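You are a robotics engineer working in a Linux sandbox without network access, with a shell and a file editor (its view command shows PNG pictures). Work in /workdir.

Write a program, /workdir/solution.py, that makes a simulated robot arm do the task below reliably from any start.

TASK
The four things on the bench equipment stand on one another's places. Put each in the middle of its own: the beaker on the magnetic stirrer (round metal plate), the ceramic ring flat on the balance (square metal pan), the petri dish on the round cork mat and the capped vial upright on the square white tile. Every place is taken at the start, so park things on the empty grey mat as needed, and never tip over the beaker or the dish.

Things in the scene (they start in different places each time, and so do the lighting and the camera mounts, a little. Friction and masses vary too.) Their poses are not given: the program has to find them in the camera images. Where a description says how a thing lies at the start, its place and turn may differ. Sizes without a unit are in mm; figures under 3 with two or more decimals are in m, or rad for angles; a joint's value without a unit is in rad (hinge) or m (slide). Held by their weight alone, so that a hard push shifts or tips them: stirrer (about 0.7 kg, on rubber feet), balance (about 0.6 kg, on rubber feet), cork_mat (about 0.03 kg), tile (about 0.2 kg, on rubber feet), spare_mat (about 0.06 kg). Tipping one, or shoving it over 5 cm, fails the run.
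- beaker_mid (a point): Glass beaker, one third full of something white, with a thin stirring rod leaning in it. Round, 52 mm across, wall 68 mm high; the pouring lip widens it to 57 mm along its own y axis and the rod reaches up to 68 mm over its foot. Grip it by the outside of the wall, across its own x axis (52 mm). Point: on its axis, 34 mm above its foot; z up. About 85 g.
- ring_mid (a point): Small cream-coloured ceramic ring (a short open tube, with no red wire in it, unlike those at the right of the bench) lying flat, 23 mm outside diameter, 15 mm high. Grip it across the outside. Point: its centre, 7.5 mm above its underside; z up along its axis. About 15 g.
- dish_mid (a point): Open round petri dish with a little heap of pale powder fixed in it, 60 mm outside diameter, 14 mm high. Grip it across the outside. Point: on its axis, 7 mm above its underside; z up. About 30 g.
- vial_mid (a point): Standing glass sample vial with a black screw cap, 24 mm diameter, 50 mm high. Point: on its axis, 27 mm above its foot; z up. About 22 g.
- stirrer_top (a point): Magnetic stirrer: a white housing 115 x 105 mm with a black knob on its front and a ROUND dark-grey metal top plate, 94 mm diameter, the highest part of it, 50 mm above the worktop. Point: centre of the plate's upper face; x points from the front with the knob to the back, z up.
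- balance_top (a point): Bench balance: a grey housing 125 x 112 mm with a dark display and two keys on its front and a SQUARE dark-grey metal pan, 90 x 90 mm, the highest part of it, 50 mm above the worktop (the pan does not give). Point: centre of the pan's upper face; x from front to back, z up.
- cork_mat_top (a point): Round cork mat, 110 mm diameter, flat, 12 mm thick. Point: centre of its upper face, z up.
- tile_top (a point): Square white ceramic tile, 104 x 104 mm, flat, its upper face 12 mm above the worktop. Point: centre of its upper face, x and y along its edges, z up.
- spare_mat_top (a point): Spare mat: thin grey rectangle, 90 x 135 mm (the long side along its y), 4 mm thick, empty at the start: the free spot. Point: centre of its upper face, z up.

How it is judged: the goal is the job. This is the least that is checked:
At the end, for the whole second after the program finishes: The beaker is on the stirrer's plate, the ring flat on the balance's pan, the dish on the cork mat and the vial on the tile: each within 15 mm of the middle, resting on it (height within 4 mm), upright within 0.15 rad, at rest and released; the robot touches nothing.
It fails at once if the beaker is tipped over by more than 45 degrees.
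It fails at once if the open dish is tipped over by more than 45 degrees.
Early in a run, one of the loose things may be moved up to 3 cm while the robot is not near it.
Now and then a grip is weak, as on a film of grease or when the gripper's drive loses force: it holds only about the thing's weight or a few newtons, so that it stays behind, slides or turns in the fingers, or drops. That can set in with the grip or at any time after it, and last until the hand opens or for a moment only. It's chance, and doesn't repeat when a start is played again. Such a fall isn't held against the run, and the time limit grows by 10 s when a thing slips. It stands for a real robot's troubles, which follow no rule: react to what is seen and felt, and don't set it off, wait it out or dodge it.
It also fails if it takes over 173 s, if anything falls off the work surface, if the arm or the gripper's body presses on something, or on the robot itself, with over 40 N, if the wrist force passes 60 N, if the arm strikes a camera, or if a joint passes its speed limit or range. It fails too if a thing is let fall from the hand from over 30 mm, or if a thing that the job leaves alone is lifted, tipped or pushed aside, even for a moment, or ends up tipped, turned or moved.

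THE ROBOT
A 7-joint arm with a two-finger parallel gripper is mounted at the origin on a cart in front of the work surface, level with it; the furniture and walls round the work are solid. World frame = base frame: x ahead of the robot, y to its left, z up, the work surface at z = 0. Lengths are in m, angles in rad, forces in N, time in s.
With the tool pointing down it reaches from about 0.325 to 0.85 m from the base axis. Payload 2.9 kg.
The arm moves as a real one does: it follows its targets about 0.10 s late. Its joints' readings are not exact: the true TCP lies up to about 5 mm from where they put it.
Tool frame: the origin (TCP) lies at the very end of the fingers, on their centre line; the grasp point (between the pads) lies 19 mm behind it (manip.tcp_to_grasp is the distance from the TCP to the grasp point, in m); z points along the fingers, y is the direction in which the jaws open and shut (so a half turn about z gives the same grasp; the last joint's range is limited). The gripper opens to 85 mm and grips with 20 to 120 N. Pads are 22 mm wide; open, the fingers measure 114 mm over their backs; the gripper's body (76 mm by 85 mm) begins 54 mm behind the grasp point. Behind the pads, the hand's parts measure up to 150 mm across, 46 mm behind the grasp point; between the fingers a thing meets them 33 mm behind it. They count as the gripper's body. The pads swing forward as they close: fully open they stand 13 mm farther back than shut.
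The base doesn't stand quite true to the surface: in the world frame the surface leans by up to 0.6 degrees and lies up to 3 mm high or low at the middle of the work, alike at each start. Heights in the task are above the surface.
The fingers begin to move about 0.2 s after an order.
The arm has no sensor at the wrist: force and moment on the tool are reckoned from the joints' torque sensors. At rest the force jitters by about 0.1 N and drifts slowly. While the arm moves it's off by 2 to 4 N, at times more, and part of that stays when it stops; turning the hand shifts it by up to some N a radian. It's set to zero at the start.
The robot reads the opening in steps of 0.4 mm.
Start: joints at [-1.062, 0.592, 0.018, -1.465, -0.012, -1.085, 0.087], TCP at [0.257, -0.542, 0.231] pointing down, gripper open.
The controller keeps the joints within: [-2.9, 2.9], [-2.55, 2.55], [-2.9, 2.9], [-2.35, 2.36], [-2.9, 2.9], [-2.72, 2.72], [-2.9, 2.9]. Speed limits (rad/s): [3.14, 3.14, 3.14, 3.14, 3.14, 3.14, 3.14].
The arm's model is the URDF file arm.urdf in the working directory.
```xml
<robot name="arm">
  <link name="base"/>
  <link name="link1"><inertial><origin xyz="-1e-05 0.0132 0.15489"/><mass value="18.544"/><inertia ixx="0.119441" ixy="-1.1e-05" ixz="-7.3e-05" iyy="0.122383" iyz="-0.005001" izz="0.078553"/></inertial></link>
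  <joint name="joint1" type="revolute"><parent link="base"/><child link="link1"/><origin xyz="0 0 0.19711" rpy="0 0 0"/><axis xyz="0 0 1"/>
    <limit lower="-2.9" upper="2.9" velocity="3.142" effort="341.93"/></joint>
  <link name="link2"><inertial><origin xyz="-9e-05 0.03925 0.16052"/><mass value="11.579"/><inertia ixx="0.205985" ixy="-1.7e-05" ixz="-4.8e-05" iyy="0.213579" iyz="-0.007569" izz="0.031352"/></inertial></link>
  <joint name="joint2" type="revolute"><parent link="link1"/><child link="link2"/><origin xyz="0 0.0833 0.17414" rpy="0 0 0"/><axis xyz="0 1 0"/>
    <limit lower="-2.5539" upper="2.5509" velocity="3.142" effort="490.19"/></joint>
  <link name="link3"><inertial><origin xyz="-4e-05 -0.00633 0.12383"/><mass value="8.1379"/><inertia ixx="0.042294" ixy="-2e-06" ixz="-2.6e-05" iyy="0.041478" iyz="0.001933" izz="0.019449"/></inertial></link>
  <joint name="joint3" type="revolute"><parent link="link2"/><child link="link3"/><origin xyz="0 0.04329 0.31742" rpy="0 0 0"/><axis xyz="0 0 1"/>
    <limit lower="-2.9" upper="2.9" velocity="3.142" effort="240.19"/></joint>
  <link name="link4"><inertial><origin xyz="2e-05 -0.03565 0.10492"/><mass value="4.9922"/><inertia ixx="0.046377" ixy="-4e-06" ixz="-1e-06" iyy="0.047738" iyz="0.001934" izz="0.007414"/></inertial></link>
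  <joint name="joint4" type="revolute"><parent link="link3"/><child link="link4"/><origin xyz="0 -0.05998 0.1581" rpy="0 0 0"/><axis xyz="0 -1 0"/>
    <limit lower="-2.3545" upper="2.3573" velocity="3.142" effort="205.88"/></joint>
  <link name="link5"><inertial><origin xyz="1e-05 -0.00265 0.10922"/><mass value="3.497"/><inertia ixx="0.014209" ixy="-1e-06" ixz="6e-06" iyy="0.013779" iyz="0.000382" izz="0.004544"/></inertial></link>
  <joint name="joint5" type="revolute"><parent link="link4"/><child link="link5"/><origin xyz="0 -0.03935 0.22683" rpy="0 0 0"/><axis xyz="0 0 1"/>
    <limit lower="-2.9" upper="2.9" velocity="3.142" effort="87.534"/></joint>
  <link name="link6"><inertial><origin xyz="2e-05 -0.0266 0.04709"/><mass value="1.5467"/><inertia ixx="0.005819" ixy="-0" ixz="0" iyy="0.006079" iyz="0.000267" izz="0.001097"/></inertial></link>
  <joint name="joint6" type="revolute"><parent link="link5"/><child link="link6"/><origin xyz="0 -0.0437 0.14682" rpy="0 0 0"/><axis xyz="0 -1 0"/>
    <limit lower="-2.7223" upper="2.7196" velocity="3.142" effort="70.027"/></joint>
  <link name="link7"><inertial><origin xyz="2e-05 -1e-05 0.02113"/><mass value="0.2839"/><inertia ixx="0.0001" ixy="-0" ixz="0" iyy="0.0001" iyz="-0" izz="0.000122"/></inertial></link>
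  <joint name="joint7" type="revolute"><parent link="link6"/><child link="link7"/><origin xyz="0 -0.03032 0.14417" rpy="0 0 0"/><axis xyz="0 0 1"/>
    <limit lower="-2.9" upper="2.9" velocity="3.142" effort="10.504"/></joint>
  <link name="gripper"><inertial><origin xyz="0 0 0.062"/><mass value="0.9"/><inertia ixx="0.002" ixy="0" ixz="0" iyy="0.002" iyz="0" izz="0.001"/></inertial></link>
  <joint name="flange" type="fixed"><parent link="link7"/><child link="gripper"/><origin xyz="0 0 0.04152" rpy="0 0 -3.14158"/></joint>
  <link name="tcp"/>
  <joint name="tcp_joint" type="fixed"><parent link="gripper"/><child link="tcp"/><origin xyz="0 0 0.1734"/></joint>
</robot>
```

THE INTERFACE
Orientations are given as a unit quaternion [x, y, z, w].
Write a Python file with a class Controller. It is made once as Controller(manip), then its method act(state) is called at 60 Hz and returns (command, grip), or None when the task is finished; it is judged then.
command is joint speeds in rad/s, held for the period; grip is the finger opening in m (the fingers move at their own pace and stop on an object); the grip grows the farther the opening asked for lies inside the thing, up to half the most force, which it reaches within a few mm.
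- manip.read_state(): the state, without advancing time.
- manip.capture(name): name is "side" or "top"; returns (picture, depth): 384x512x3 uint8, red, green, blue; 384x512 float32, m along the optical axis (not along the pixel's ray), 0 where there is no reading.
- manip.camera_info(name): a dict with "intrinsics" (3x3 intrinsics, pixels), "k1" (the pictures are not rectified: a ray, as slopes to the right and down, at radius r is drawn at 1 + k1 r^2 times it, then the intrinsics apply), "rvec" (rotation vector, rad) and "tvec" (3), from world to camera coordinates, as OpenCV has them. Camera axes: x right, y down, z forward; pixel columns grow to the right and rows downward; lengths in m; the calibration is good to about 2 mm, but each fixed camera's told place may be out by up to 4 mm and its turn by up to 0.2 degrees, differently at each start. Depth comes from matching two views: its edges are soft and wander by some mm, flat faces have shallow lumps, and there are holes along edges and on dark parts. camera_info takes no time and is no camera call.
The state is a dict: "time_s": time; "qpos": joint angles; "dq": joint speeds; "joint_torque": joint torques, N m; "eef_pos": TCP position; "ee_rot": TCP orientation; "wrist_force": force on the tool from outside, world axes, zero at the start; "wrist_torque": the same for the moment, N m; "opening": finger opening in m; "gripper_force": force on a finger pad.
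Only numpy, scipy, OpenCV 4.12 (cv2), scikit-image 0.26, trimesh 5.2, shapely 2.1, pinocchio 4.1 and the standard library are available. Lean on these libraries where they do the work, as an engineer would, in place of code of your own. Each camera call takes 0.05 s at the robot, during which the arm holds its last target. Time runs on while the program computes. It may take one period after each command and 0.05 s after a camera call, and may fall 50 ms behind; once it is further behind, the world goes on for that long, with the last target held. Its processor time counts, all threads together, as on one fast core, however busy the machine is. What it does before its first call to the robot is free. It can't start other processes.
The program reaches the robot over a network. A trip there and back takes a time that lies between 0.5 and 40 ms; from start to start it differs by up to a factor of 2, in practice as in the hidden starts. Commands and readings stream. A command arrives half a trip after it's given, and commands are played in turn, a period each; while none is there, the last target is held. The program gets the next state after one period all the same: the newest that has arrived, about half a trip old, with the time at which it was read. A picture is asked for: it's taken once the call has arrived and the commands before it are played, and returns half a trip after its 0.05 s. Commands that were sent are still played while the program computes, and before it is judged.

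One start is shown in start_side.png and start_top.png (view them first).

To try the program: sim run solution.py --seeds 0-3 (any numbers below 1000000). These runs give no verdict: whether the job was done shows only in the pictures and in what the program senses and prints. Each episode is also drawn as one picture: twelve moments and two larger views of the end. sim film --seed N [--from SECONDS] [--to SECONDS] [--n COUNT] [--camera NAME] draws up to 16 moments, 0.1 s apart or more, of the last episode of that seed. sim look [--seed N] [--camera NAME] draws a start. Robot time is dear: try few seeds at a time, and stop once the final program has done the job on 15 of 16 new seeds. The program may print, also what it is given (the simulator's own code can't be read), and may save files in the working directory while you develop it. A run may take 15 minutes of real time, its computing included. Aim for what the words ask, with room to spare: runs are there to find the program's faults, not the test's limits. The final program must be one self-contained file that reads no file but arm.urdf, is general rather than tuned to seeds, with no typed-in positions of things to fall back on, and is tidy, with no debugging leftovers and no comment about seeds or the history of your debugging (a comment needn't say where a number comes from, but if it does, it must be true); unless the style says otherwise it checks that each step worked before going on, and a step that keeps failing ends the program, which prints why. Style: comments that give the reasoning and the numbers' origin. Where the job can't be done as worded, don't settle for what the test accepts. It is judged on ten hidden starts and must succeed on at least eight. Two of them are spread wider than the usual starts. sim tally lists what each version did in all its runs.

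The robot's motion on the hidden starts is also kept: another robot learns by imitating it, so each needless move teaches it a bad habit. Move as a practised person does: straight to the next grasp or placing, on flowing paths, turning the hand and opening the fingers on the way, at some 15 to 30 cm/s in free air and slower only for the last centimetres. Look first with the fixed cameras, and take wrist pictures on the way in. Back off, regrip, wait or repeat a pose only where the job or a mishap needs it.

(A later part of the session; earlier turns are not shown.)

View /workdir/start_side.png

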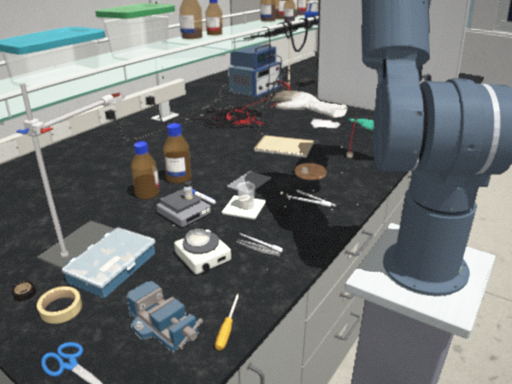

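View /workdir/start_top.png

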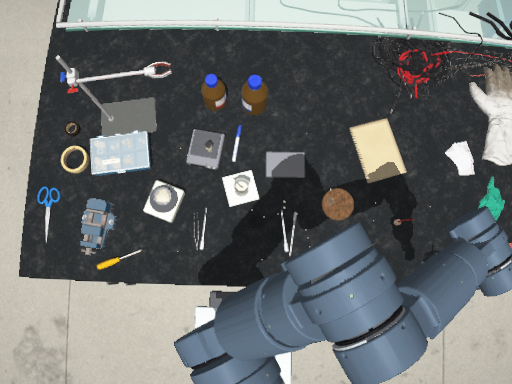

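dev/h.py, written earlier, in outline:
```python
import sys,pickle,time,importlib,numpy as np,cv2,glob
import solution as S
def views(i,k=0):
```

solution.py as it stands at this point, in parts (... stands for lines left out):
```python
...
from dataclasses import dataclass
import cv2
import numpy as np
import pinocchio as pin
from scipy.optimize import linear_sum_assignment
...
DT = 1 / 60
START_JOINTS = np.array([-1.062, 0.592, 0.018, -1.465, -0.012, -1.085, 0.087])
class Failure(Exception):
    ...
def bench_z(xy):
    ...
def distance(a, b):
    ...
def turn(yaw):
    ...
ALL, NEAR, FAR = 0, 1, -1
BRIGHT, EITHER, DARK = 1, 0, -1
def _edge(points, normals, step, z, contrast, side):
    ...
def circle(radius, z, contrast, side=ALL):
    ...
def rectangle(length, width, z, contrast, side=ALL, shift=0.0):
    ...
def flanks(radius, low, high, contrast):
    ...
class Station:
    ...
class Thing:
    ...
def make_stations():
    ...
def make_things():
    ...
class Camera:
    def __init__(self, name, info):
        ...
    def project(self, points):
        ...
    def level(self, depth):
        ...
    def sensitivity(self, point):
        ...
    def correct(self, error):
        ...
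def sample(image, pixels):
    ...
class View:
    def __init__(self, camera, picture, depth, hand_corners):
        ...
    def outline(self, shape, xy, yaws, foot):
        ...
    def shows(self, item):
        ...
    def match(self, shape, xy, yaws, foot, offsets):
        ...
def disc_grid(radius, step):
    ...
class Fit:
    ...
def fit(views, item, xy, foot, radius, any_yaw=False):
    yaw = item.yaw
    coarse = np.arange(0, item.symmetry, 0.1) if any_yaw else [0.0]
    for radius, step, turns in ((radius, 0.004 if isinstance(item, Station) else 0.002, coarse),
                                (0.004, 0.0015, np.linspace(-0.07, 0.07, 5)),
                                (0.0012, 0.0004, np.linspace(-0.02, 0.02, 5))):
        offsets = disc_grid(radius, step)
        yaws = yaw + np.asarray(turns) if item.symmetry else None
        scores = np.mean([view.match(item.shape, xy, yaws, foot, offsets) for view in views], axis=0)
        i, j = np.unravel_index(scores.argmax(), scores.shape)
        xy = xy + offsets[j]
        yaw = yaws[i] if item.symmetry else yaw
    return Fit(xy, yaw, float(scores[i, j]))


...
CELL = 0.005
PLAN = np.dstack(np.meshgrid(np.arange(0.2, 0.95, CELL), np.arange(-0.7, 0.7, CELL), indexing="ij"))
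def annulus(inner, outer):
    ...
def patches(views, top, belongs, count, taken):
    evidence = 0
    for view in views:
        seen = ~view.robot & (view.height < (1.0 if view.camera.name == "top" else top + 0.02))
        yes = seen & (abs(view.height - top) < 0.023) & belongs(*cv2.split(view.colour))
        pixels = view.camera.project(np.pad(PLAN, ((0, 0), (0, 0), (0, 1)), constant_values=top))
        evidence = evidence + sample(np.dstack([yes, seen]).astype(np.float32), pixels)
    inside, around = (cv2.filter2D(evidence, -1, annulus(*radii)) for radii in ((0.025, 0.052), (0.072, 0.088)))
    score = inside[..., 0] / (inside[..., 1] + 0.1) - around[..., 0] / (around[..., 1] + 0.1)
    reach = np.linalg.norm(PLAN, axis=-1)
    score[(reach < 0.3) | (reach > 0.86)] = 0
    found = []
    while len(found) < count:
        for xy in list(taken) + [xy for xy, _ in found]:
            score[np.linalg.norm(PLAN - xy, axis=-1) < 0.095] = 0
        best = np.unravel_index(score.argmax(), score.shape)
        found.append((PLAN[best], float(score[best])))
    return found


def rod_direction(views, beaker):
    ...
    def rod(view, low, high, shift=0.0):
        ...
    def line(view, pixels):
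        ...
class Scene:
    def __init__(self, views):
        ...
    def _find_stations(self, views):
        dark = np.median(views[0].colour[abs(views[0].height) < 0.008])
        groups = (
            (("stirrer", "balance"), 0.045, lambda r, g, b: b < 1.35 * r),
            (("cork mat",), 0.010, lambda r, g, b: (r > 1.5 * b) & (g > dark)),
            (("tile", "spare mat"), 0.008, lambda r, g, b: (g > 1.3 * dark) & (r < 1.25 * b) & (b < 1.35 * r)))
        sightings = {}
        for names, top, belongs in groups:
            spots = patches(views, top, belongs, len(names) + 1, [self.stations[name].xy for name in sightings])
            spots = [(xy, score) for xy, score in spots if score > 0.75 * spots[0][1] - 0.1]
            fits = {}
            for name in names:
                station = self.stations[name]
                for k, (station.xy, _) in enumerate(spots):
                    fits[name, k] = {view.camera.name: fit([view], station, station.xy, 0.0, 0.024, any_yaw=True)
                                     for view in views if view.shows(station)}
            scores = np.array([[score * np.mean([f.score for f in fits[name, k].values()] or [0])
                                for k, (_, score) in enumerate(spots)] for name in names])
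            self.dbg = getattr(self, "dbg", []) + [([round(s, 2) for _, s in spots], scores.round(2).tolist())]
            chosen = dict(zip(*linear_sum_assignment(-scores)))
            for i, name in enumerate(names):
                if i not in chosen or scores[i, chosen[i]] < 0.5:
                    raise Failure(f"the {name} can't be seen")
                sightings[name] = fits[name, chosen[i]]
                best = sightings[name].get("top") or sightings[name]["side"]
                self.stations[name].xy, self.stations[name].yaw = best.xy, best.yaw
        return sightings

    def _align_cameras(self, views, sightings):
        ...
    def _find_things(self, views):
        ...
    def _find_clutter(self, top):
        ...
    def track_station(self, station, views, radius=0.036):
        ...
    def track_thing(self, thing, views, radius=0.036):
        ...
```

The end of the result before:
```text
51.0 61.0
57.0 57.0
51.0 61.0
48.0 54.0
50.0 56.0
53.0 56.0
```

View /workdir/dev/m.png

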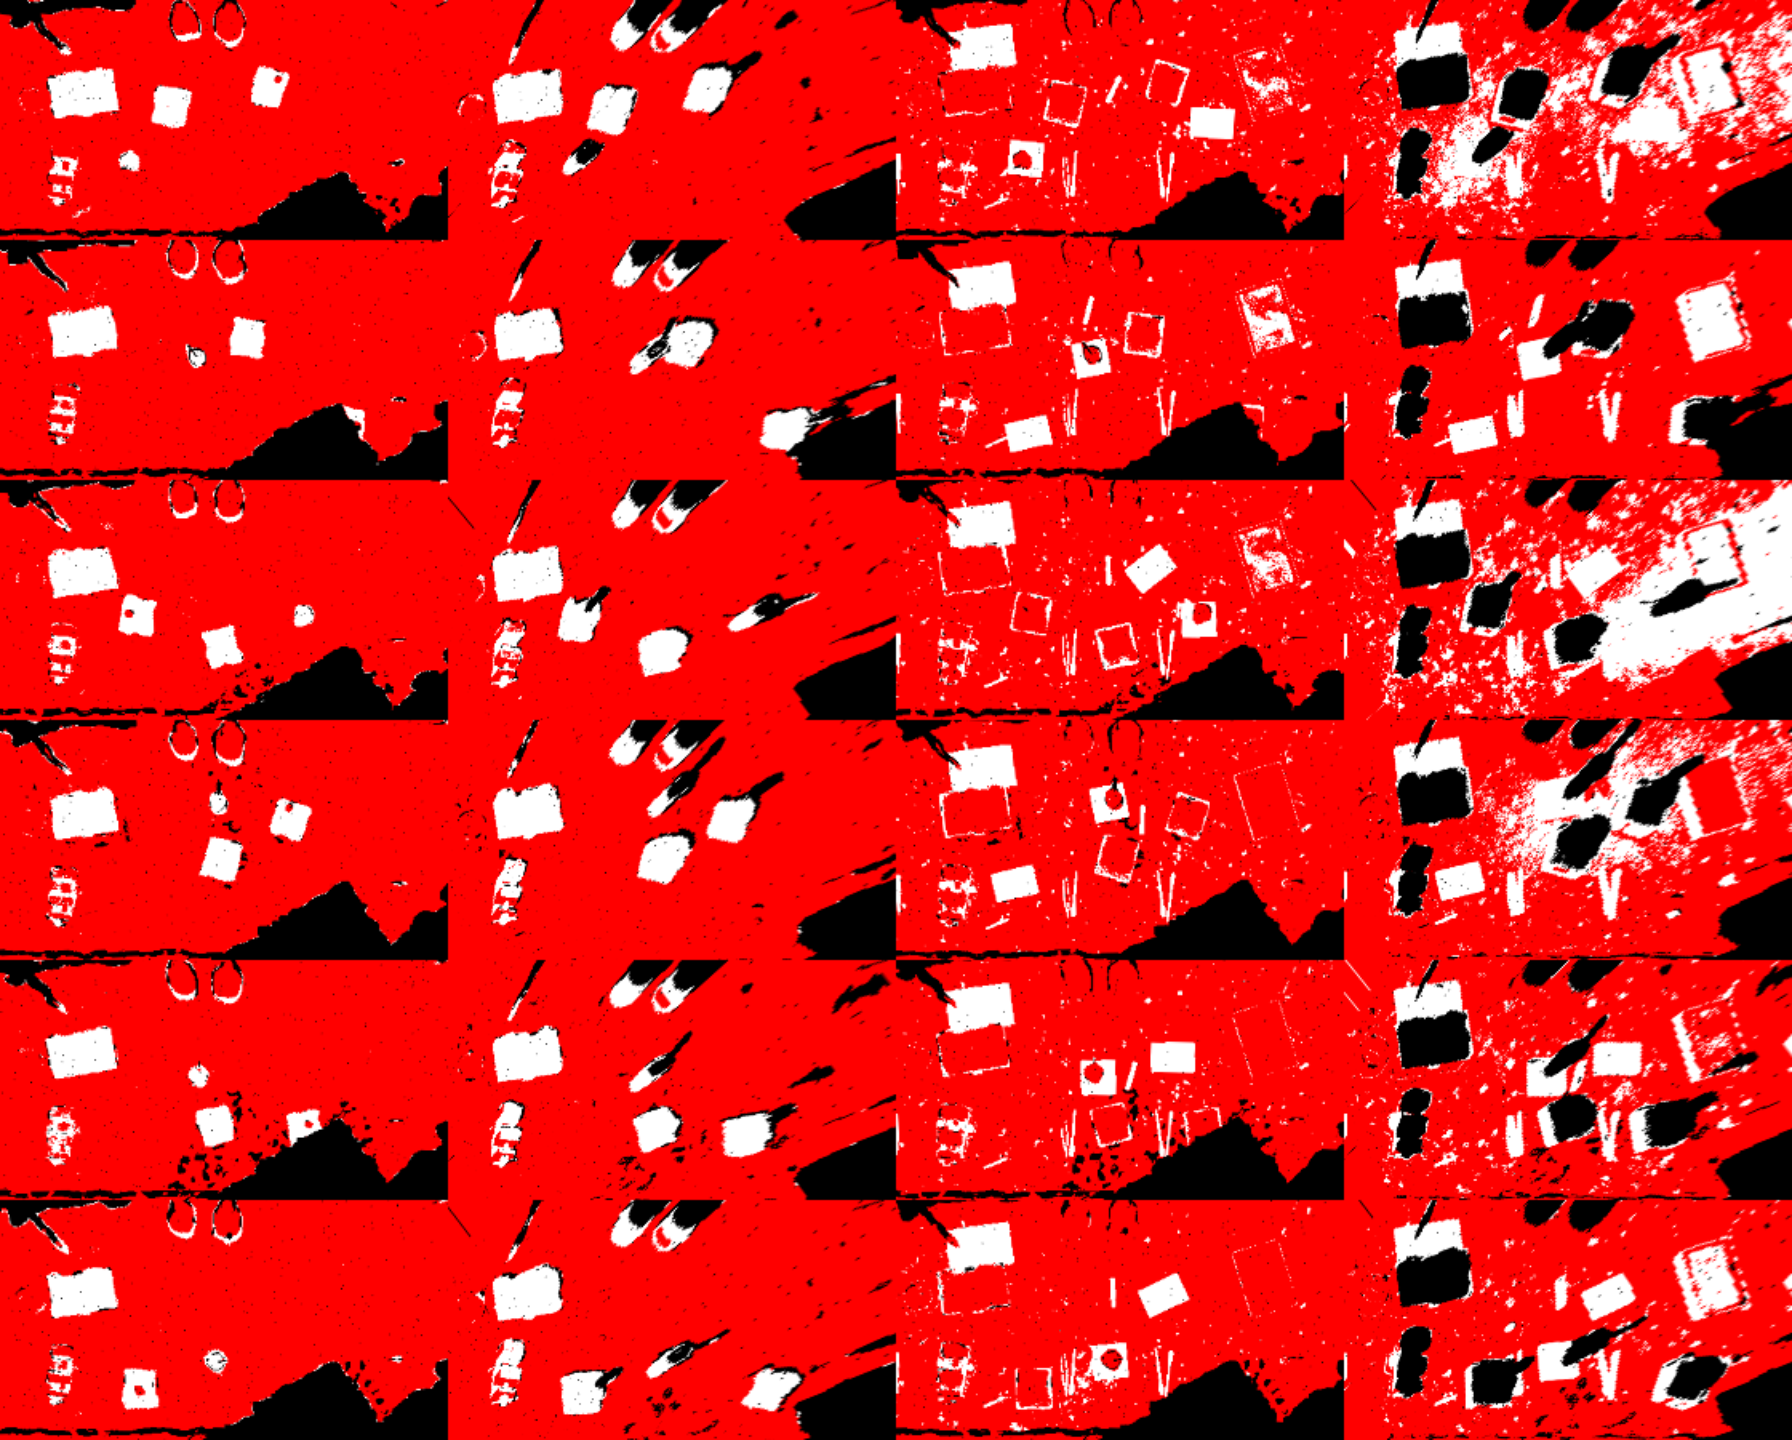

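```bash
cd /workdir; python3 - <<'E'
s=open('solution.py').read()
s=s.replace('''        seen = ~view.robot & (view.height < (1.0 if view.camera.name == "top" else top + 0.02))
        yes = seen & (abs(view.height - top) < 0.023) & belongs(*cv2.split(view.colour))
''','''        above = view.camera.name == "top"
        seen = ~view.robot & (view.height < (np.inf if above else top + 0.02))
        red, green, blue = cv2.split(view.colour)
        bench = cv2.resize(cv2.medianBlur(green[::4, ::4].astype(np.uint8), 31), green.shape[::-1])
        yes = seen & (abs(view.height - top) < (0.022 if above else 0.015)) & belongs(red, blue, green / (bench + 1.0))
''')
s=s.replace('''        dark = np.median(views[0].colour[abs(views[0].height) < 0.008])
''','')
s=s.replace('''lambda r, g, b: b < 1.35 * r),''','''lambda red, blue, light: blue < 1.35 * red),''')
s=s.replace('''lambda r, g, b: (r > 1.5 * b) & (g > dark)),''','''lambda red, blue, light: (red > 1.5 * blue) & (light > 1)),''')
s=s.replace('''lambda r, g, b: (g > 1.3 * dark) & (r < 1.25 * b) & (b < 1.35 * r)))''','''lambda red, blue, light: (red < 1.25 * blue) & (light > 1.35)))''')
s=s.replace('''    coarse = np.arange(0, item.symmetry, 0.1) if any_yaw else [0.0]
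    for radius, step, turns in ((radius, 0.004 if isinstance(item, Station) else 0.002, coarse),
                                (0.004, 0.0015, np.linspace(-0.07, 0.07, 5)),
                                (0.0012, 0.0004, np.linspace(-0.02, 0.02, 5))):
''','''    if not any_yaw:
        passes = [(radius, 0.004 if isinstance(item, Station) else 0.002, [0.0])]
    elif item.symmetry > np.pi:
        passes = [(radius, 0.004, np.arange(0, np.pi / 2, 0.1)),
                  (0.020, 0.004, np.add.outer(np.arange(4) * np.pi / 2, [-0.08, 0, 0.08]).ravel())]
    else:
        passes = [(radius, 0.004, np.arange(0, item.symmetry, 0.1))]
    passes += [(0.004, 0.0015, np.linspace(-0.07, 0.07, 5)), (0.0012, 0.0004, np.linspace(-0.02, 0.02, 5))]
    for radius, step, turns in passes:
''')
s=s.replace("0.0, 0.024, any_yaw","0.0, 0.028, any_yaw")
open('solution.py','w').write(s)
E
cd dev; python3 h.py 0 24
```

View /workdir/dev/m.png

```text
0 0.52 [('beaker', 'cork mat'), ('ring', 'tile'), ('dish', 'stirrer'), ('vial', 'balance')] 264 [-19, 9] 1668
    [([0.8, 0.69, 0.54], [[2.06, 1.0, 0.79], [1.77, 1.39, 0.79]]), ([0.74], [[2.25]]), ([0.84, 0.67], [[2.57, 1.19], [1.47, 1.79]]), [[-0.4, -1.3], [-0.0, -0.0], [-0.6, -0.2], [0.5, 2.0], [0.0, 0.2]]]
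    margin 0.7
1 0.55 [('beaker', 'cork mat'), ('ring', 'tile'), ('dish', 'balance'), ('vial', 'stirrer')] 280 [18, -4] 1573
    [([0.89, 0.87, 0.61], [[1.6, 2.17, 0.86], [1.99, 1.8, 0.88]]), ([0.78], [[1.93]]), ([0.87, 0.74], [[2.68, 1.11], [1.64, 1.86]]), [[0.2, -0.6], [-1.5, 0.2], [0.3, 1.0], [1.7, -2.5]]]
    margin 0.9
2 0.56 [('beaker', 'cork mat'), ('ring', 'tile'), ('dish', 'balance'), ('vial', 'stirrer')] 336 [-18, -18] 1611
    [([0.76, 0.74, 0.56], [[1.27, 1.77, 0.81], [1.46, 1.48, 0.85]]), ([0.76], [[2.28]]), ([0.84, 0.79], [[2.54, 1.43], [1.65, 2.25]]), [[2.2, -0.9], [0.6, -5.6], [-1.9, 3.4], [-0.1, 4.1], [-0.6, -0.7]]]
    margin 1.0
3 0.58 [('beaker', 'tile'), ('ring', 'cork mat'), ('dish', 'balance'), ('vial', 'stirrer')] 308 [3, -14] 1618
    [([0.85, 0.84, 0.59], [[1.53, 2.13, 0.83], [1.97, 1.8, 0.84]]), ([0.87], [[2.38]]), ([0.82, 0.78], [[1.52, 2.32], [2.17, 1.34]]), [[0.5, 1.0], [-1.8, 0.5], [-1.1, -1.2], [0.7, 1.6], [1.3, -1.6]]]
    margin 1.3
4 0.57 [('beaker', 'tile'), ('ring', 'cork mat'), ('dish', 'balance'), ('vial', 'stirrer')] 160 [-17, -13] 1696
    [([0.83, 0.8, 0.56], [[1.48, 1.96, 0.81], [1.79, 1.62, 0.83]]), ([0.88], [[2.84]]), ([0.84, 0.76], [[2.55, 1.36], [1.28, 2.08]]), [[-0.4, -0.1], [-1.8, -0.8], [1.1, 0.5], [-0.2, -0.4], [1.9, 1.1]]]
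    margin 1.2
5 0.55 [('beaker', 'cork mat'), ('ring', 'tile'), ('dish', 'stirrer'), ('vial', 'balance')] 328 [-9, -19] 1551
    [([0.87, 0.81, 0.56], [[2.14, 1.43, 0.8], [1.83, 1.76, 0.79]]), ([0.74], [[2.34]]), ([0.89, 0.78], [[2.73, 1.42], [1.39, 2.36]]), [[0.2, -0.0], [-1.2, -0.0], [0.6, -1.3], [0.5, 1.1], [0.2, -0.0]]]
    margin 0.8
6 0.54 [('beaker', 'tile'), ('ring', 'cork mat'), ('dish', 'balance'), ('vial', 'stirrer')] 52 [-6, -7] 1565
    [([0.84, 0.74, 0.56], [[1.44, 1.54, 0.81], [1.79, 1.37, 0.82]]), ([0.89], [[2.8]]), ([0.83, 0.79, 0.54], [[2.38, 1.42, 1.02], [1.36, 2.3, 0.98]]), [[-0.9, -1.5], [0.7, -0.3], [0.2, 1.3], [-0.1, 0.6]]]
    margin 1.4
7 0.61 [('beaker', 'tile'), ('ring', 'cork mat'), ('dish', 'balance'), ('vial', 'stirrer')] 164 [-12, 13] 1700
    [([0.83, 0.82, 0.6], [[2.15, 1.35, 0.81], [1.82, 1.81, 0.86]]), ([0.88], [[2.82]]), ([0.78, 0.75, 0.55], [[1.43, 2.17, 1.08], [2.25, 1.3, 1.04]]), [[0.2, -1.4], [-0.5, 1.1], [0.3, 0.2], [0.8, 0.2], [-0.7, -0.4]]]
    margin 1.3
8 0.55 [('beaker', 'cork mat'), ('ring', 'tile'), ('dish', 'stirrer'), ('vial', 'balance')] 240 [10, -5] 1626
    [([0.87, 0.85, 0.59], [[1.99, 1.42, 0.82], [1.74, 1.88, 0.86]]), ([0.82], [[2.49]]), ([0.9, 0.8], [[2.72, 1.48], [1.41, 2.28]]), [[0.7, -0.6], [-1.9, -2.3], [-0.0, 0.9], [0.6, 0.7], [-0.2, -0.4]]]
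    margin 0.4
9 0.57 [('beaker', 'tile'), ('ring', 'cork mat'), ('dish', 'stirrer'), ('vial', 'balance')] 80 [11, 17] 1608
    [([0.81, 0.7, 0.52], [[2.07, 1.25, 0.73], [1.63, 1.54, 0.75]]), ([0.83], [[2.69]]), ([0.79, 0.7, 0.51], [[1.46, 2.08, 0.74], [2.12, 1.1, 0.92]]), [[-0.0, -2.9], [0.6, 0.4], [-0.1, 0.9], [-1.0, 1.0]]]
    margin 1.0
10 0.55 [('beaker', 'tile'), ('ring', 'cork mat'), ('dish', 'balance'), ('vial', 'stirrer')] 284 [-15, 14] 1560
    [([0.82, 0.81, 0.57], [[1.31, 1.94, 0.75], [1.72, 1.63, 0.79]]), ([0.9], [[2.75]]), ([0.74, 0.69], [[1.19, 1.73], [2.0, 1.17]]), [[1.4, -1.2], [-0.1, 0.3], [-1.0, 0.1], [0.0, 0.9]]]
    margin 1.1
11 0.53 [('beaker', 'tile'), ('ring', 'cork mat'), ('dish', 'balance'), ('vial', 'stirrer')] 344 [-18, -15] 1645
    [([0.84, 0.79, 0.53], [[1.93, 1.24, 0.78], [1.7, 1.41, 0.79]]), ([0.85], [[2.27]]), ([0.8, 0.71], [[1.34, 2.04], [2.16, 1.17]]), [[2.0, -1.3], [-2.2, 0.8], [0.2, 4.6], [2.4, -0.7]]]
    margin 0.9
12 0.59 [('beaker', 'tile'), ('ring', 'cork mat'), ('dish', 'balance'), ('vial', 'stirrer')] 92 [-13, -16] 1641
    [([0.86, 0.83, 0.58], [[1.61, 2.17, 0.84], [1.89, 1.85, 0.85]]), ([0.62], [[2.02]]), ([0.82, 0.74], [[1.56, 2.18], [2.03, 1.32]]), [[0.0, -0.6], [-3.3, 0.4], [2.2, -1.6], [0.6, 1.2]]]
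    margin 1.1
13 0.57 [('beaker', 'tile'), ('ring', 'cork mat'), ('dish', 'stirrer'), ('vial', 'balance')] 200 [-9, -21] 1598
    [([0.83, 0.83, 0.55], [[2.07, 1.38, 0.75], [1.74, 1.7, 0.75]]), ([0.87], [[2.73]]), ([0.81, 0.77], [[1.46, 2.22], [2.3, 1.21]]), [[0.2, -1.2], [-0.3, 0.4], [-0.2, 0.3], [-0.3, 0.6], [-0.1, -0.3]]]
    margin 1.0
14 0.52 [('beaker', 'tile'), ('ring', 'cork mat'), ('dish', 'stirrer'), ('vial', 'balance')] 336 [15, 11] 1623
    [([0.89, 0.83, 0.61], [[2.21, 0.87, 0.85], [1.82, 0.97, 0.86]]), ([0.93], [[3.0]]), ([0.78, 0.78], [[1.48, 2.32], [2.19, 1.29]]), [[1.3, -1.9], [0.3, -0.9], [-0.8, 1.2], [-0.1, 0.9]]]
    margin 0.9
15 0.52 [('beaker', 'cork mat'), ('ring', 'tile'), ('dish', 'stirrer'), ('vial', 'balance')] 92 [-18, -7] 1713
    [([0.85, 0.76, 0.58], [[2.18, 0.96, 0.81], [1.83, 1.3, 0.83]]), ([0.78], [[2.38]]), ([0.92, 0.76], [[2.78, 1.43], [1.39, 2.19]]), [[0.6, -1.6], [0.0, 0.6], [-0.4, 0.9], [-0.5, -0.3]]]
    margin 1.1
16 0.58 [('beaker', 'cork mat'), ('ring', 'tile'), ('dish', 'stirrer'), ('vial', 'balance')] 312 [-7, 14] 1562
    [([0.87, 0.75, 0.58], [[2.26, 1.18, 0.82], [1.96, 1.51, 0.85]]), ([0.78], [[2.39]]), ([0.89, 0.8], [[2.77, 1.57], [1.59, 2.32]]), [[-0.6, -1.3], [-0.6, 1.6], [1.1, 0.0], [-0.1, 0.3], [0.8, -0.8]]]
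    margin 0.8
17 0.56 [('beaker', 'cork mat'), ('ring', 'tile'), ('dish', 'balance'), ('vial', 'stirrer')] 224 [-5, 4] 1714
    [([0.88, 0.87, 0.58], [[2.25, 1.19, 0.81], [1.91, 1.5, 0.82]]), ([0.76], [[2.26]]), ([0.86, 0.82], [[2.52, 1.48], [1.51, 2.27]]), [[-0.3, -3.1], [0.4, 0.3], [-1.4, -0.8], [0.7, 0.4], [0.5, 0.8]]]
    margin 0.8
18 0.57 [('beaker', 'cork mat'), ('ring', 'tile'), ('dish', 'balance'), ('vial', 'stirrer')] 256 [-18, 3] 1643
    [([0.86, 0.81, 0.6], [[1.42, 2.0, 0.81], [1.77, 1.72, 0.84]]), ([0.75], [[2.25]]), ([0.92, 0.77], [[2.84, 1.42], [1.47, 2.19]]), [[0.4, -0.8], [-0.3, -0.2], [-0.6, 0.4], [0.3, -0.2], [0.2, 0.7]]]
    margin 0.9
19 0.53 [('beaker', 'tile'), ('ring', 'cork mat'), ('dish', 'stirrer'), ('vial', 'balance')] 268 [-21, 1] 1494
    [([0.85, 0.77, 0.6], [[1.4, 1.4, 0.83], [1.71, 1.24, 0.83]]), ([0.93], [[2.9]]), ([0.79, 0.78, 0.5], [[2.29, 1.36, 0.78], [1.28, 2.19, 0.86]]), [[-0.4, -1.2], [-0.2, 0.0], [-0.2, 0.9], [0.9, 0.0]]]
    margin 0.8
20 0.56 [('beaker', 'cork mat'), ('ring', 'tile'), ('dish', 'stirrer'), ('vial', 'balance')] 276 [1, 19] 1605
    [([0.89, 0.82, 0.57], [[2.07, 1.02, 0.83], [1.82, 1.27, 0.86]]), ([0.81], [[2.22]]), ([0.85, 0.76], [[2.48, 1.22], [1.61, 1.64]]), [[1.1, -0.2], [-0.3, -0.3], [-0.0, 3.0], [-0.3, -0.4], [0.5, -0.3]]]
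    margin 1.0
21 0.57 [('beaker', 'tile'), ('ring', 'cork mat'), ('dish', 'stirrer'), ('vial', 'balance')] 268 [-17, -16] 1573
    [([0.84, 0.8, 0.54], [[2.22, 1.38, 0.76], [1.8, 1.66, 0.76]]), ([0.74], [[2.31]]), ([0.74, 0.74, 0.48], [[2.14, 1.31, 0.0], [1.27, 2.09, 0.84]]), [[0.4, -1.0], [-2.1, -1.0], [-0.6, -0.2], [0.0, 0.0], [0.5, 1.0]]]
    margin 1.3
22 0.53 [('beaker', 'tile'), ('ring', 'cork mat'), ('dish', 'balance'), ('vial', 'stirrer')] 288 [5, 13] 1600
    [([0.83, 0.82, 0.58], [[1.36, 2.03, 0.79], [1.73, 1.68, 0.83]]), ([0.84], [[2.18]]), ([0.82, 0.76], [[2.42, 1.34], [1.38, 2.11]]), [[0.7, -1.4], [-0.1, 0.7], [0.4, -0.3], [-0.8, 0.7]]]
    margin 0.4
23 0.51 [('beaker', 'cork mat'), ('ring', 'tile'), ('dish', 'balance'), ('vial', 'stirrer')] 276 [-16, -12] 1563
    [([0.87, 0.84, 0.58], [[1.4, 1.99, 0.79], [1.7, 1.69, 0.7]]), ([0.68], [[1.69]]), ([0.9, 0.78], [[2.82, 1.4], [1.5, 2.24]]), [[1.4, -1.6], [-0.5, 0.5], [0.4, 3.0], [-0.9, -0.6]]]
    margin 1.2
```

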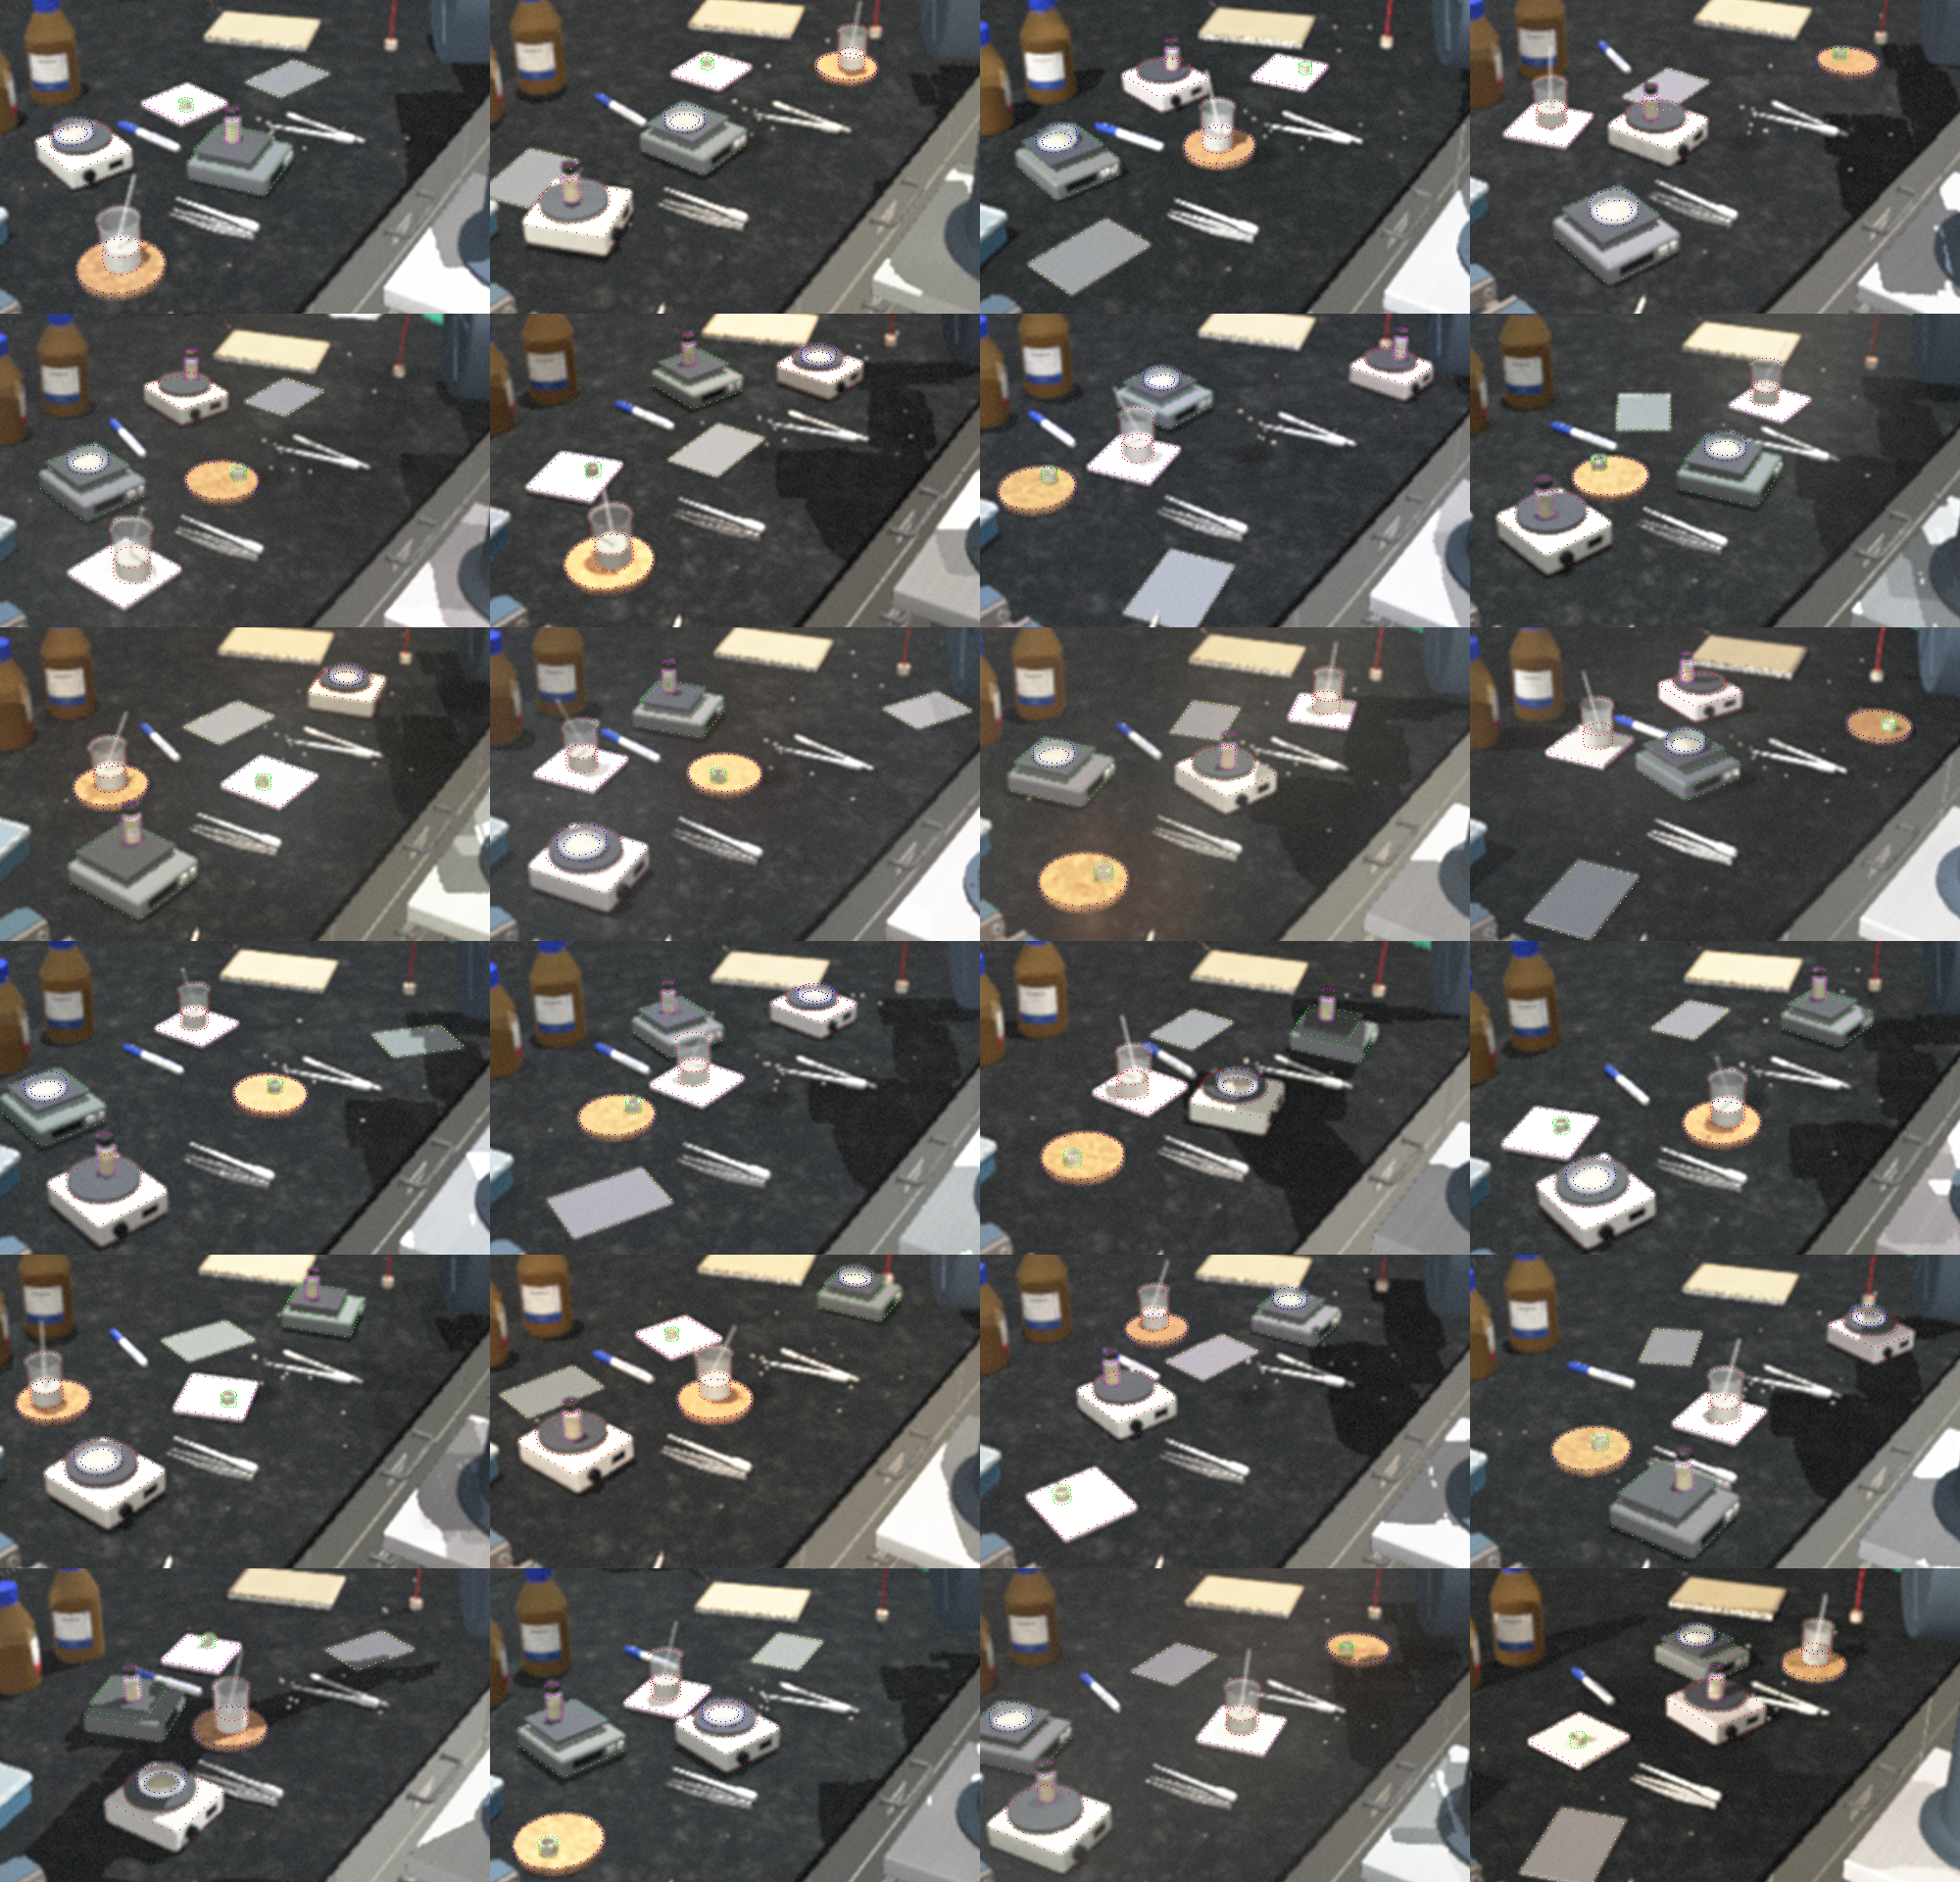

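```bash
cd /workdir/dev; cat > t2.py <<'E'
from h import *
from solution import circle,flanks,NEAR,FAR,ALL,BRIGHT,DARK,EITHER,sample
D=[]
for i in range(24):
    vs=views(i);sc=S.Scene(vs);D.append((vs,sc))
P=dict(f=lambda s:np.arcsinh(s/.25),b=.5,c=1.,q=0)
def match(self, shape, xy, yaws, foot, offsets):
    pixels, normals, weights = (a.astype(np.float32) for a in self.outline(shape, xy, yaws, foot))
    centre = np.r_[xy, foot + shape[:, 2].mean()]
    shifts = self.camera.project(centre + np.pad(offsets, ((0, 0), (0, 1)))) - self.camera.project(centre)
    slopes = sample(self.slopes, pixels[:, None] + shifts.astype(np.float32)[None, :, None])
    nx, ny = normals[:, None, :, 0], normals[:, None, :, 1]
    contrast = shape[:, 8].astype(np.float32);strength = 0
    for k, sign,w in ((0, contrast,1), (2, 0 * contrast,P['c'])):
        across = slopes[..., k] * nx + slopes[..., k + 1] * ny
        along = abs(slopes[..., k] * ny - slopes[..., k + 1] * nx)
        strength = strength + w*np.maximum(np.where(sign == 0, abs(across), sign * across) - P['b'] * along, 0)
    r=P['f'](strength);m=(r * weights[:, None]).sum(-1)
    return m-P['q']*np.sqrt((((r-m[...,None])**2) * weights[:, None]).sum(-1))
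S.View.match=match
def ev(name,shape=None,label='',onplace=True):
    o=''
    for c in (0,1):
        E=[];Rr=[];Sc=[]
        for vs,sc in D:
            t=sc.things[name];v=vs[c]
            if not v.shows(t) or not t.seen_from_above: continue
            sh=t.shape if shape is None else shape
            off=S.disc_grid(.04,.001);s=v.match(sh,t.xy,None,t.foot,off)[0];r=np.hypot(*off.T)
            ok=np.linalg.norm(t.xy+off-sc.stations[t.place].xy,axis=1)<(.05 if onplace else 1)
            k=np.where(r<.007,s,-9).argmax();d=v.camera.centre[:2]-t.xy if c else np.array([1,0.]);d=d/np.linalg.norm(d)
            E.append([off[k]@d*1e3,off[k]@[-d[1],d[0]]*1e3]);Rr.append(s[(r>.009)&ok].max()/s[k]);Sc.append(s[k])
        o+=f' | {"ts"[c]} bias {np.mean(E,0).round(1)} sd {np.std(E,0).round(1)} false {np.sort(Rr)[-3:].round(2)} {np.mean(Rr):.2f} min {min(Sc):.2f}'
    print(f'{name:6s} {label:14s}',o)
if __name__=='__main__':
    np.set_printoptions(precision=2,suppress=True)
    for lab,p in (('base',{}),('b1',dict(b=1.)),('c.5',dict(c=.5)),('c2',dict(c=2)),('sat.3',dict(f=lambda s:s/(s+.3))),('sat.6',dict(f=lambda s:s/(s+.6))),('sat1.2',dict(f=lambda s:s/(s+1.2))),('q.5',dict(q=.5)),('sat.6q.5',dict(f=lambda s:s/(s+.6),q=.5))):
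        old=dict(P);P.update(p)
        for n in ('ring','beaker','dish','vial'): ev(n,None,lab)
        P.update(old)
    for lab,sh in (('inner',[circle(.0115,0,0,NEAR),circle(.0125,.015,0),circle(.006,.015,0),flanks(.0115,0,.015,0)]),
       ('sil',[circle(.0115,0,0,NEAR),circle(.0115,.015,0,FAR),flanks(.0115,0,.015,0)]),
       ('sil13',[circle(.0115,0,0,NEAR),circle(.0115,.012,0,FAR),flanks(.0115,0,.012,0)]),
       ('sil12+in',[circle(.012,0,0,NEAR),circle(.012,.013,0,FAR),flanks(.012,0,.013,0),circle(.006,.012,0)]),
       ('dark',[circle(.012,0,-1,NEAR),circle(.012,.013,0,FAR),flanks(.012,0,.013,-1)]),
       ): ev('ring',np.vstack(sh),lab)
E
python3 t2.py
```

```text
ring   base            | t bias [-0.5 -0.3] sd [1.1 1.1] false [1.18 1.31 1.66] 0.92 min 0.65 | s bias [-2.3 -0.4] sd [2.9 0.9] false [1.06 1.14 1.16] 0.90 min 1.34
beaker base            | t bias [-0.8  1.7] sd [0.8 1.1] false [1.18 1.29 1.32] 0.93 min 1.02 | s bias [-4.   0.3] sd [1.3 0.8] false [0.97 0.98 0.98] 0.91 min 1.40
dish   base            | t bias [-0.4  0.7] sd [0.7 0.5] false [0.8  0.84 0.86] 0.76 min 1.69 | s bias [-2.3  0.1] sd [1.4 0.7] false [0.93 0.96 0.97] 0.88 min 1.88
vial   base            | t bias [-0.4  1.4] sd [0.6 0.8] false [0.62 0.67 0.69] 0.56 min 1.58 | s bias [-5.6  0.6] sd [1.  0.5] false [1.01 1.02 1.02] 0.96 min 1.46
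ring   b1              | t bias [-0.4 -0.4] sd [1.1 1.2] false [1.01 1.07 1.54] 0.80 min 0.53 | s bias [-2.1 -0.5] sd [2.7 0.8] false [1.03 1.05 1.08] 0.84 min 1.23
beaker b1              | t bias [-0.9  1.7] sd [0.9 1.3] false [1.08 1.22 1.25] 0.87 min 0.90 | s bias [-3.6  0.2] sd [1.2 0.9] false [0.95 0.97 0.98] 0.88 min 1.24
dish   b1              | t bias [-0.4  0.7] sd [0.7 0.5] false [0.78 0.8  0.84] 0.73 min 1.59 | s bias [-2.   0.2] sd [1.5 0.7] false [0.92 0.92 0.95] 0.84 min 1.74
vial   b1              | t bias [-0.4  1.3] sd [0.6 0.7] false [0.56 0.64 0.65] 0.49 min 1.43 | s bias [-5.2  0.6] sd [1.2 0.5] false [0.98 1.   1.01] 0.94 min 1.32
ring   c.5             | t bias [-0.4 -0.1] sd [1.1 1.3] false [1.33 1.4  1.72] 1.02 min 0.61 | s bias [-1.9 -0.4] sd [3.  0.8] false [1.16 1.18 1.26] 0.94 min 1.18
beaker c.5             | t bias [-0.9  1.6] sd [0.8 1.1] false [1.28 1.35 1.46] 0.96 min 0.92 | s bias [-4.1  0.3] sd [1.4 0.8] false [0.97 0.98 0.98] 0.90 min 1.34
dish   c.5             | t bias [-0.3  0.5] sd [0.6 0.6] false [0.81 0.85 0.89] 0.76 min 1.55 | s bias [-2.3  0.2] sd [1.4 0.7] false [0.93 0.95 0.97] 0.87 min 1.79
vial   c.5             | t bias [-0.2  1.3] sd [0.6 0.9] false [0.65 0.72 0.72] 0.54 min 1.35 | s bias [-5.6  0.6] sd [1.  0.5] false [1.01 1.03 1.03] 0.96 min 1.20
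ring   c2              | t bias [-0.6 -0.3] sd [0.8 0.8] false [1.   1.18 1.55] 0.84 min 0.70 | s bias [-2.5 -0.4] sd [2.8 0.8] false [1.02 1.05 1.11] 0.89 min 1.57
beaker c2              | t bias [-0.8  1.8] sd [0.9 1.3] false [1.1  1.17 1.2 ] 0.90 min 1.12 | s bias [-4.   0.4] sd [1.3 0.8] false [0.97 0.98 0.98] 0.91 min 1.51
dish   c2              | t bias [-0.5  0.7] sd [0.7 0.5] false [0.82 0.82 0.83] 0.77 min 1.92 | s bias [-2.1  0.1] sd [1.3 0.9] false [0.93 0.96 0.97] 0.88 min 2.01
vial   c2              | t bias [-0.6  1.4] sd [0.6 0.7] false [0.72 0.72 0.72] 0.65 min 1.90 | s bias [-5.3  0.7] sd [1.1 0.6] false [1.   1.01 1.01] 0.95 min 1.83
ring   sat.3           | t bias [-0.8 -0.3] sd [0.8 0.9] false [0.94 0.96 0.98] 0.82 min 0.35 | s bias [-2.  -0.4] sd [3.1 0.9] false [1.03 1.05 1.06] 0.91 min 0.55
beaker sat.3           | t bias [-0.8  1.7] sd [0.9 1.1] false [1.01 1.02 1.06] 0.88 min 0.46 | s bias [-4.2  0.3] sd [1.5 0.9] false [0.98 0.98 0.99] 0.94 min 0.55
dish   sat.3           | t bias [-0.6  0.6] sd [0.6 0.6] false [0.83 0.85 0.86] 0.79 min 0.65 | s bias [-1.4  0.3] sd [1.8 0.8] false [0.95 0.97 0.98] 0.91 min 0.68
vial   sat.3           | t bias [-0.6  1.3] sd [0.6 0.6] false [0.75 0.75 0.75] 0.66 min 0.63 | s bias [-5.5  0.5] sd [1.2 0.5] false [1.   1.01 1.01] 0.97 min 0.58
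ring   sat.6           | t bias [-0.5 -0.3] sd [1.1 0.8] false [1.05 1.13 1.34] 0.85 min 0.22 | s bias [-2.4 -0.3] sd [3.  0.9] false [1.03 1.1  1.12] 0.90 min 0.41
beaker sat.6           | t bias [-0.7  1.7] sd [0.8 1.1] false [1.11 1.16 1.19] 0.90 min 0.33 | s bias [-4.   0.3] sd [1.3 0.8] false [0.98 0.98 0.98] 0.92 min 0.42
dish   sat.6           | t bias [-0.5  0.7] sd [0.7 0.5] false [0.81 0.84 0.86] 0.77 min 0.51 | s bias [-1.9  0.2] sd [1.5 0.7] false [0.93 0.96 0.97] 0.89 min 0.55
vial   sat.6           | t bias [-0.5  1.4] sd [0.6 0.8] false [0.67 0.68 0.7 ] 0.59 min 0.49 | s bias [-5.5  0.6] sd [1.2 0.5] false [1.   1.01 1.02] 0.96 min 0.44
ring   sat1.2          | t bias [-0.5 -0.2] sd [1.1 1.1] false [1.29 1.45 1.87] 0.95 min 0.13 | s bias [-2.4 -0.4] sd [2.8 0.9] false [1.08 1.16 1.2 ] 0.90 min 0.28
beaker sat1.2          | t bias [-0.8  1.7] sd [0.8 1.2] false [1.23 1.38 1.44] 0.95 min 0.21 | s bias [-4.   0.3] sd [1.3 0.8] false [0.96 0.98 0.98] 0.90 min 0.30
dish   sat1.2          | t bias [-0.4  0.7] sd [0.7 0.5] false [0.81 0.84 0.86] 0.76 min 0.36 | s bias [-2.3  0.1] sd [1.4 0.7] false [0.93 0.95 0.97] 0.87 min 0.41
vial   sat1.2          | t bias [-0.4  1.4] sd [0.6 0.8] false [0.59 0.65 0.68] 0.55 min 0.33 | s bias [-5.7  0.6] sd [1.  0.5] false [1.01 1.01 1.02] 0.95 min 0.31
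ring   q.5             | t bias [-0.7 -0.3] sd [1.1 1. ] false [0.84 0.89 0.89] 0.66 min 0.52 | s bias [-1.8 -0.4] sd [3.2 0.9] false [1.07 1.11 1.14] 0.83 min 0.99
beaker q.5             | t bias [-0.9  1.6] sd [1.  1.2] false [1.   1.03 1.11] 0.78 min 0.71 | s bias [-4.2  0.2] sd [1.4 0.9] false [0.96 0.97 0.98] 0.87 min 0.94
dish   q.5             | t bias [-0.7  0.5] sd [0.8 0.7] false [0.69 0.7  0.75] 0.61 min 1.34 | s bias [-1.1  0.2] sd [1.7 1.1] false [0.87 0.92 0.93] 0.81 min 1.45
vial   q.5             | t bias [-0.7  1.3] sd [0.7 0.6] false [0.56 0.57 0.58] 0.45 min 1.27 | s bias [-5.5  0.5] sd [1.3 0.5] false [1.01 1.02 1.03] 0.94 min 1.06
ring   sat.6q.5        | t bias [-0.7 -0.4] sd [1.1 1. ] false [0.81 0.85 0.9 ] 0.66 min 0.18 | s bias [-0.6 -0.3] sd [3. 1.] false [1.06 1.07 1.1 ] 0.83 min 0.31
beaker sat.6q.5        | t bias [-0.6  1.4] sd [1.  1.3] false [0.91 0.96 1.08] 0.78 min 0.24 | s bias [-4.   0.3] sd [1.6 0.9] false [0.97 0.98 0.98] 0.89 min 0.30
dish   sat.6q.5        | t bias [-0.7  0.5] sd [0.8 0.7] false [0.69 0.7  0.76] 0.62 min 0.41 | s bias [-0.9  0.3] sd [1.8 1.1] false [0.88 0.92 0.94] 0.82 min 0.44
vial   sat.6q.5        | t bias [-0.7  1.3] sd [0.7 0.6] false [0.59 0.62 0.63] 0.49 min 0.39 | s bias [-5.4  0.5] sd [1.2 0.5] false [1.01 1.02 1.03] 0.95 min 0.34
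ring   inner           | t bias [-0.6 -0.3] sd [0.8 1. ] false [0.94 1.03 1.29] 0.77 min 0.71 | s bias [-2.8 -0.3] sd [2.5 0.9] false [1.07 1.14 1.31] 0.95 min 1.27
ring   sil             | t bias [0.3 0.3] sd [0.8 1.1] false [1.01 1.03 1.47] 0.81 min 0.68 | s bias [-3.  -0.4] sd [2.2 0.8] false [1.03 1.11 1.18] 0.89 min 1.52
ring   sil13           | t bias [0.8 0.2] sd [0.8 0.9] false [1.01 1.08 1.52] 0.82 min 0.66 | s bias [-4.3 -0.4] sd [1.9 0.7] false [1.01 1.03 1.24] 0.92 min 1.61
ring   sil12+in        | t bias [ 0.3 -0.2] sd [0.8 1.1] false [0.86 0.88 1.29] 0.73 min 0.70 | s bias [-4.8 -0.3] sd [1.7 0.8] false [1.06 1.14 1.35] 0.95 min 1.42
ring   dark            | t bias [0.4 0. ] sd [0.6 1. ] false [0.89 0.92 1.17] 0.66 min 0.71 | s bias [-4.1 -0.4] sd [1.9 0.8] false [1.02 1.02 1.09] 0.90 min 1.61
```

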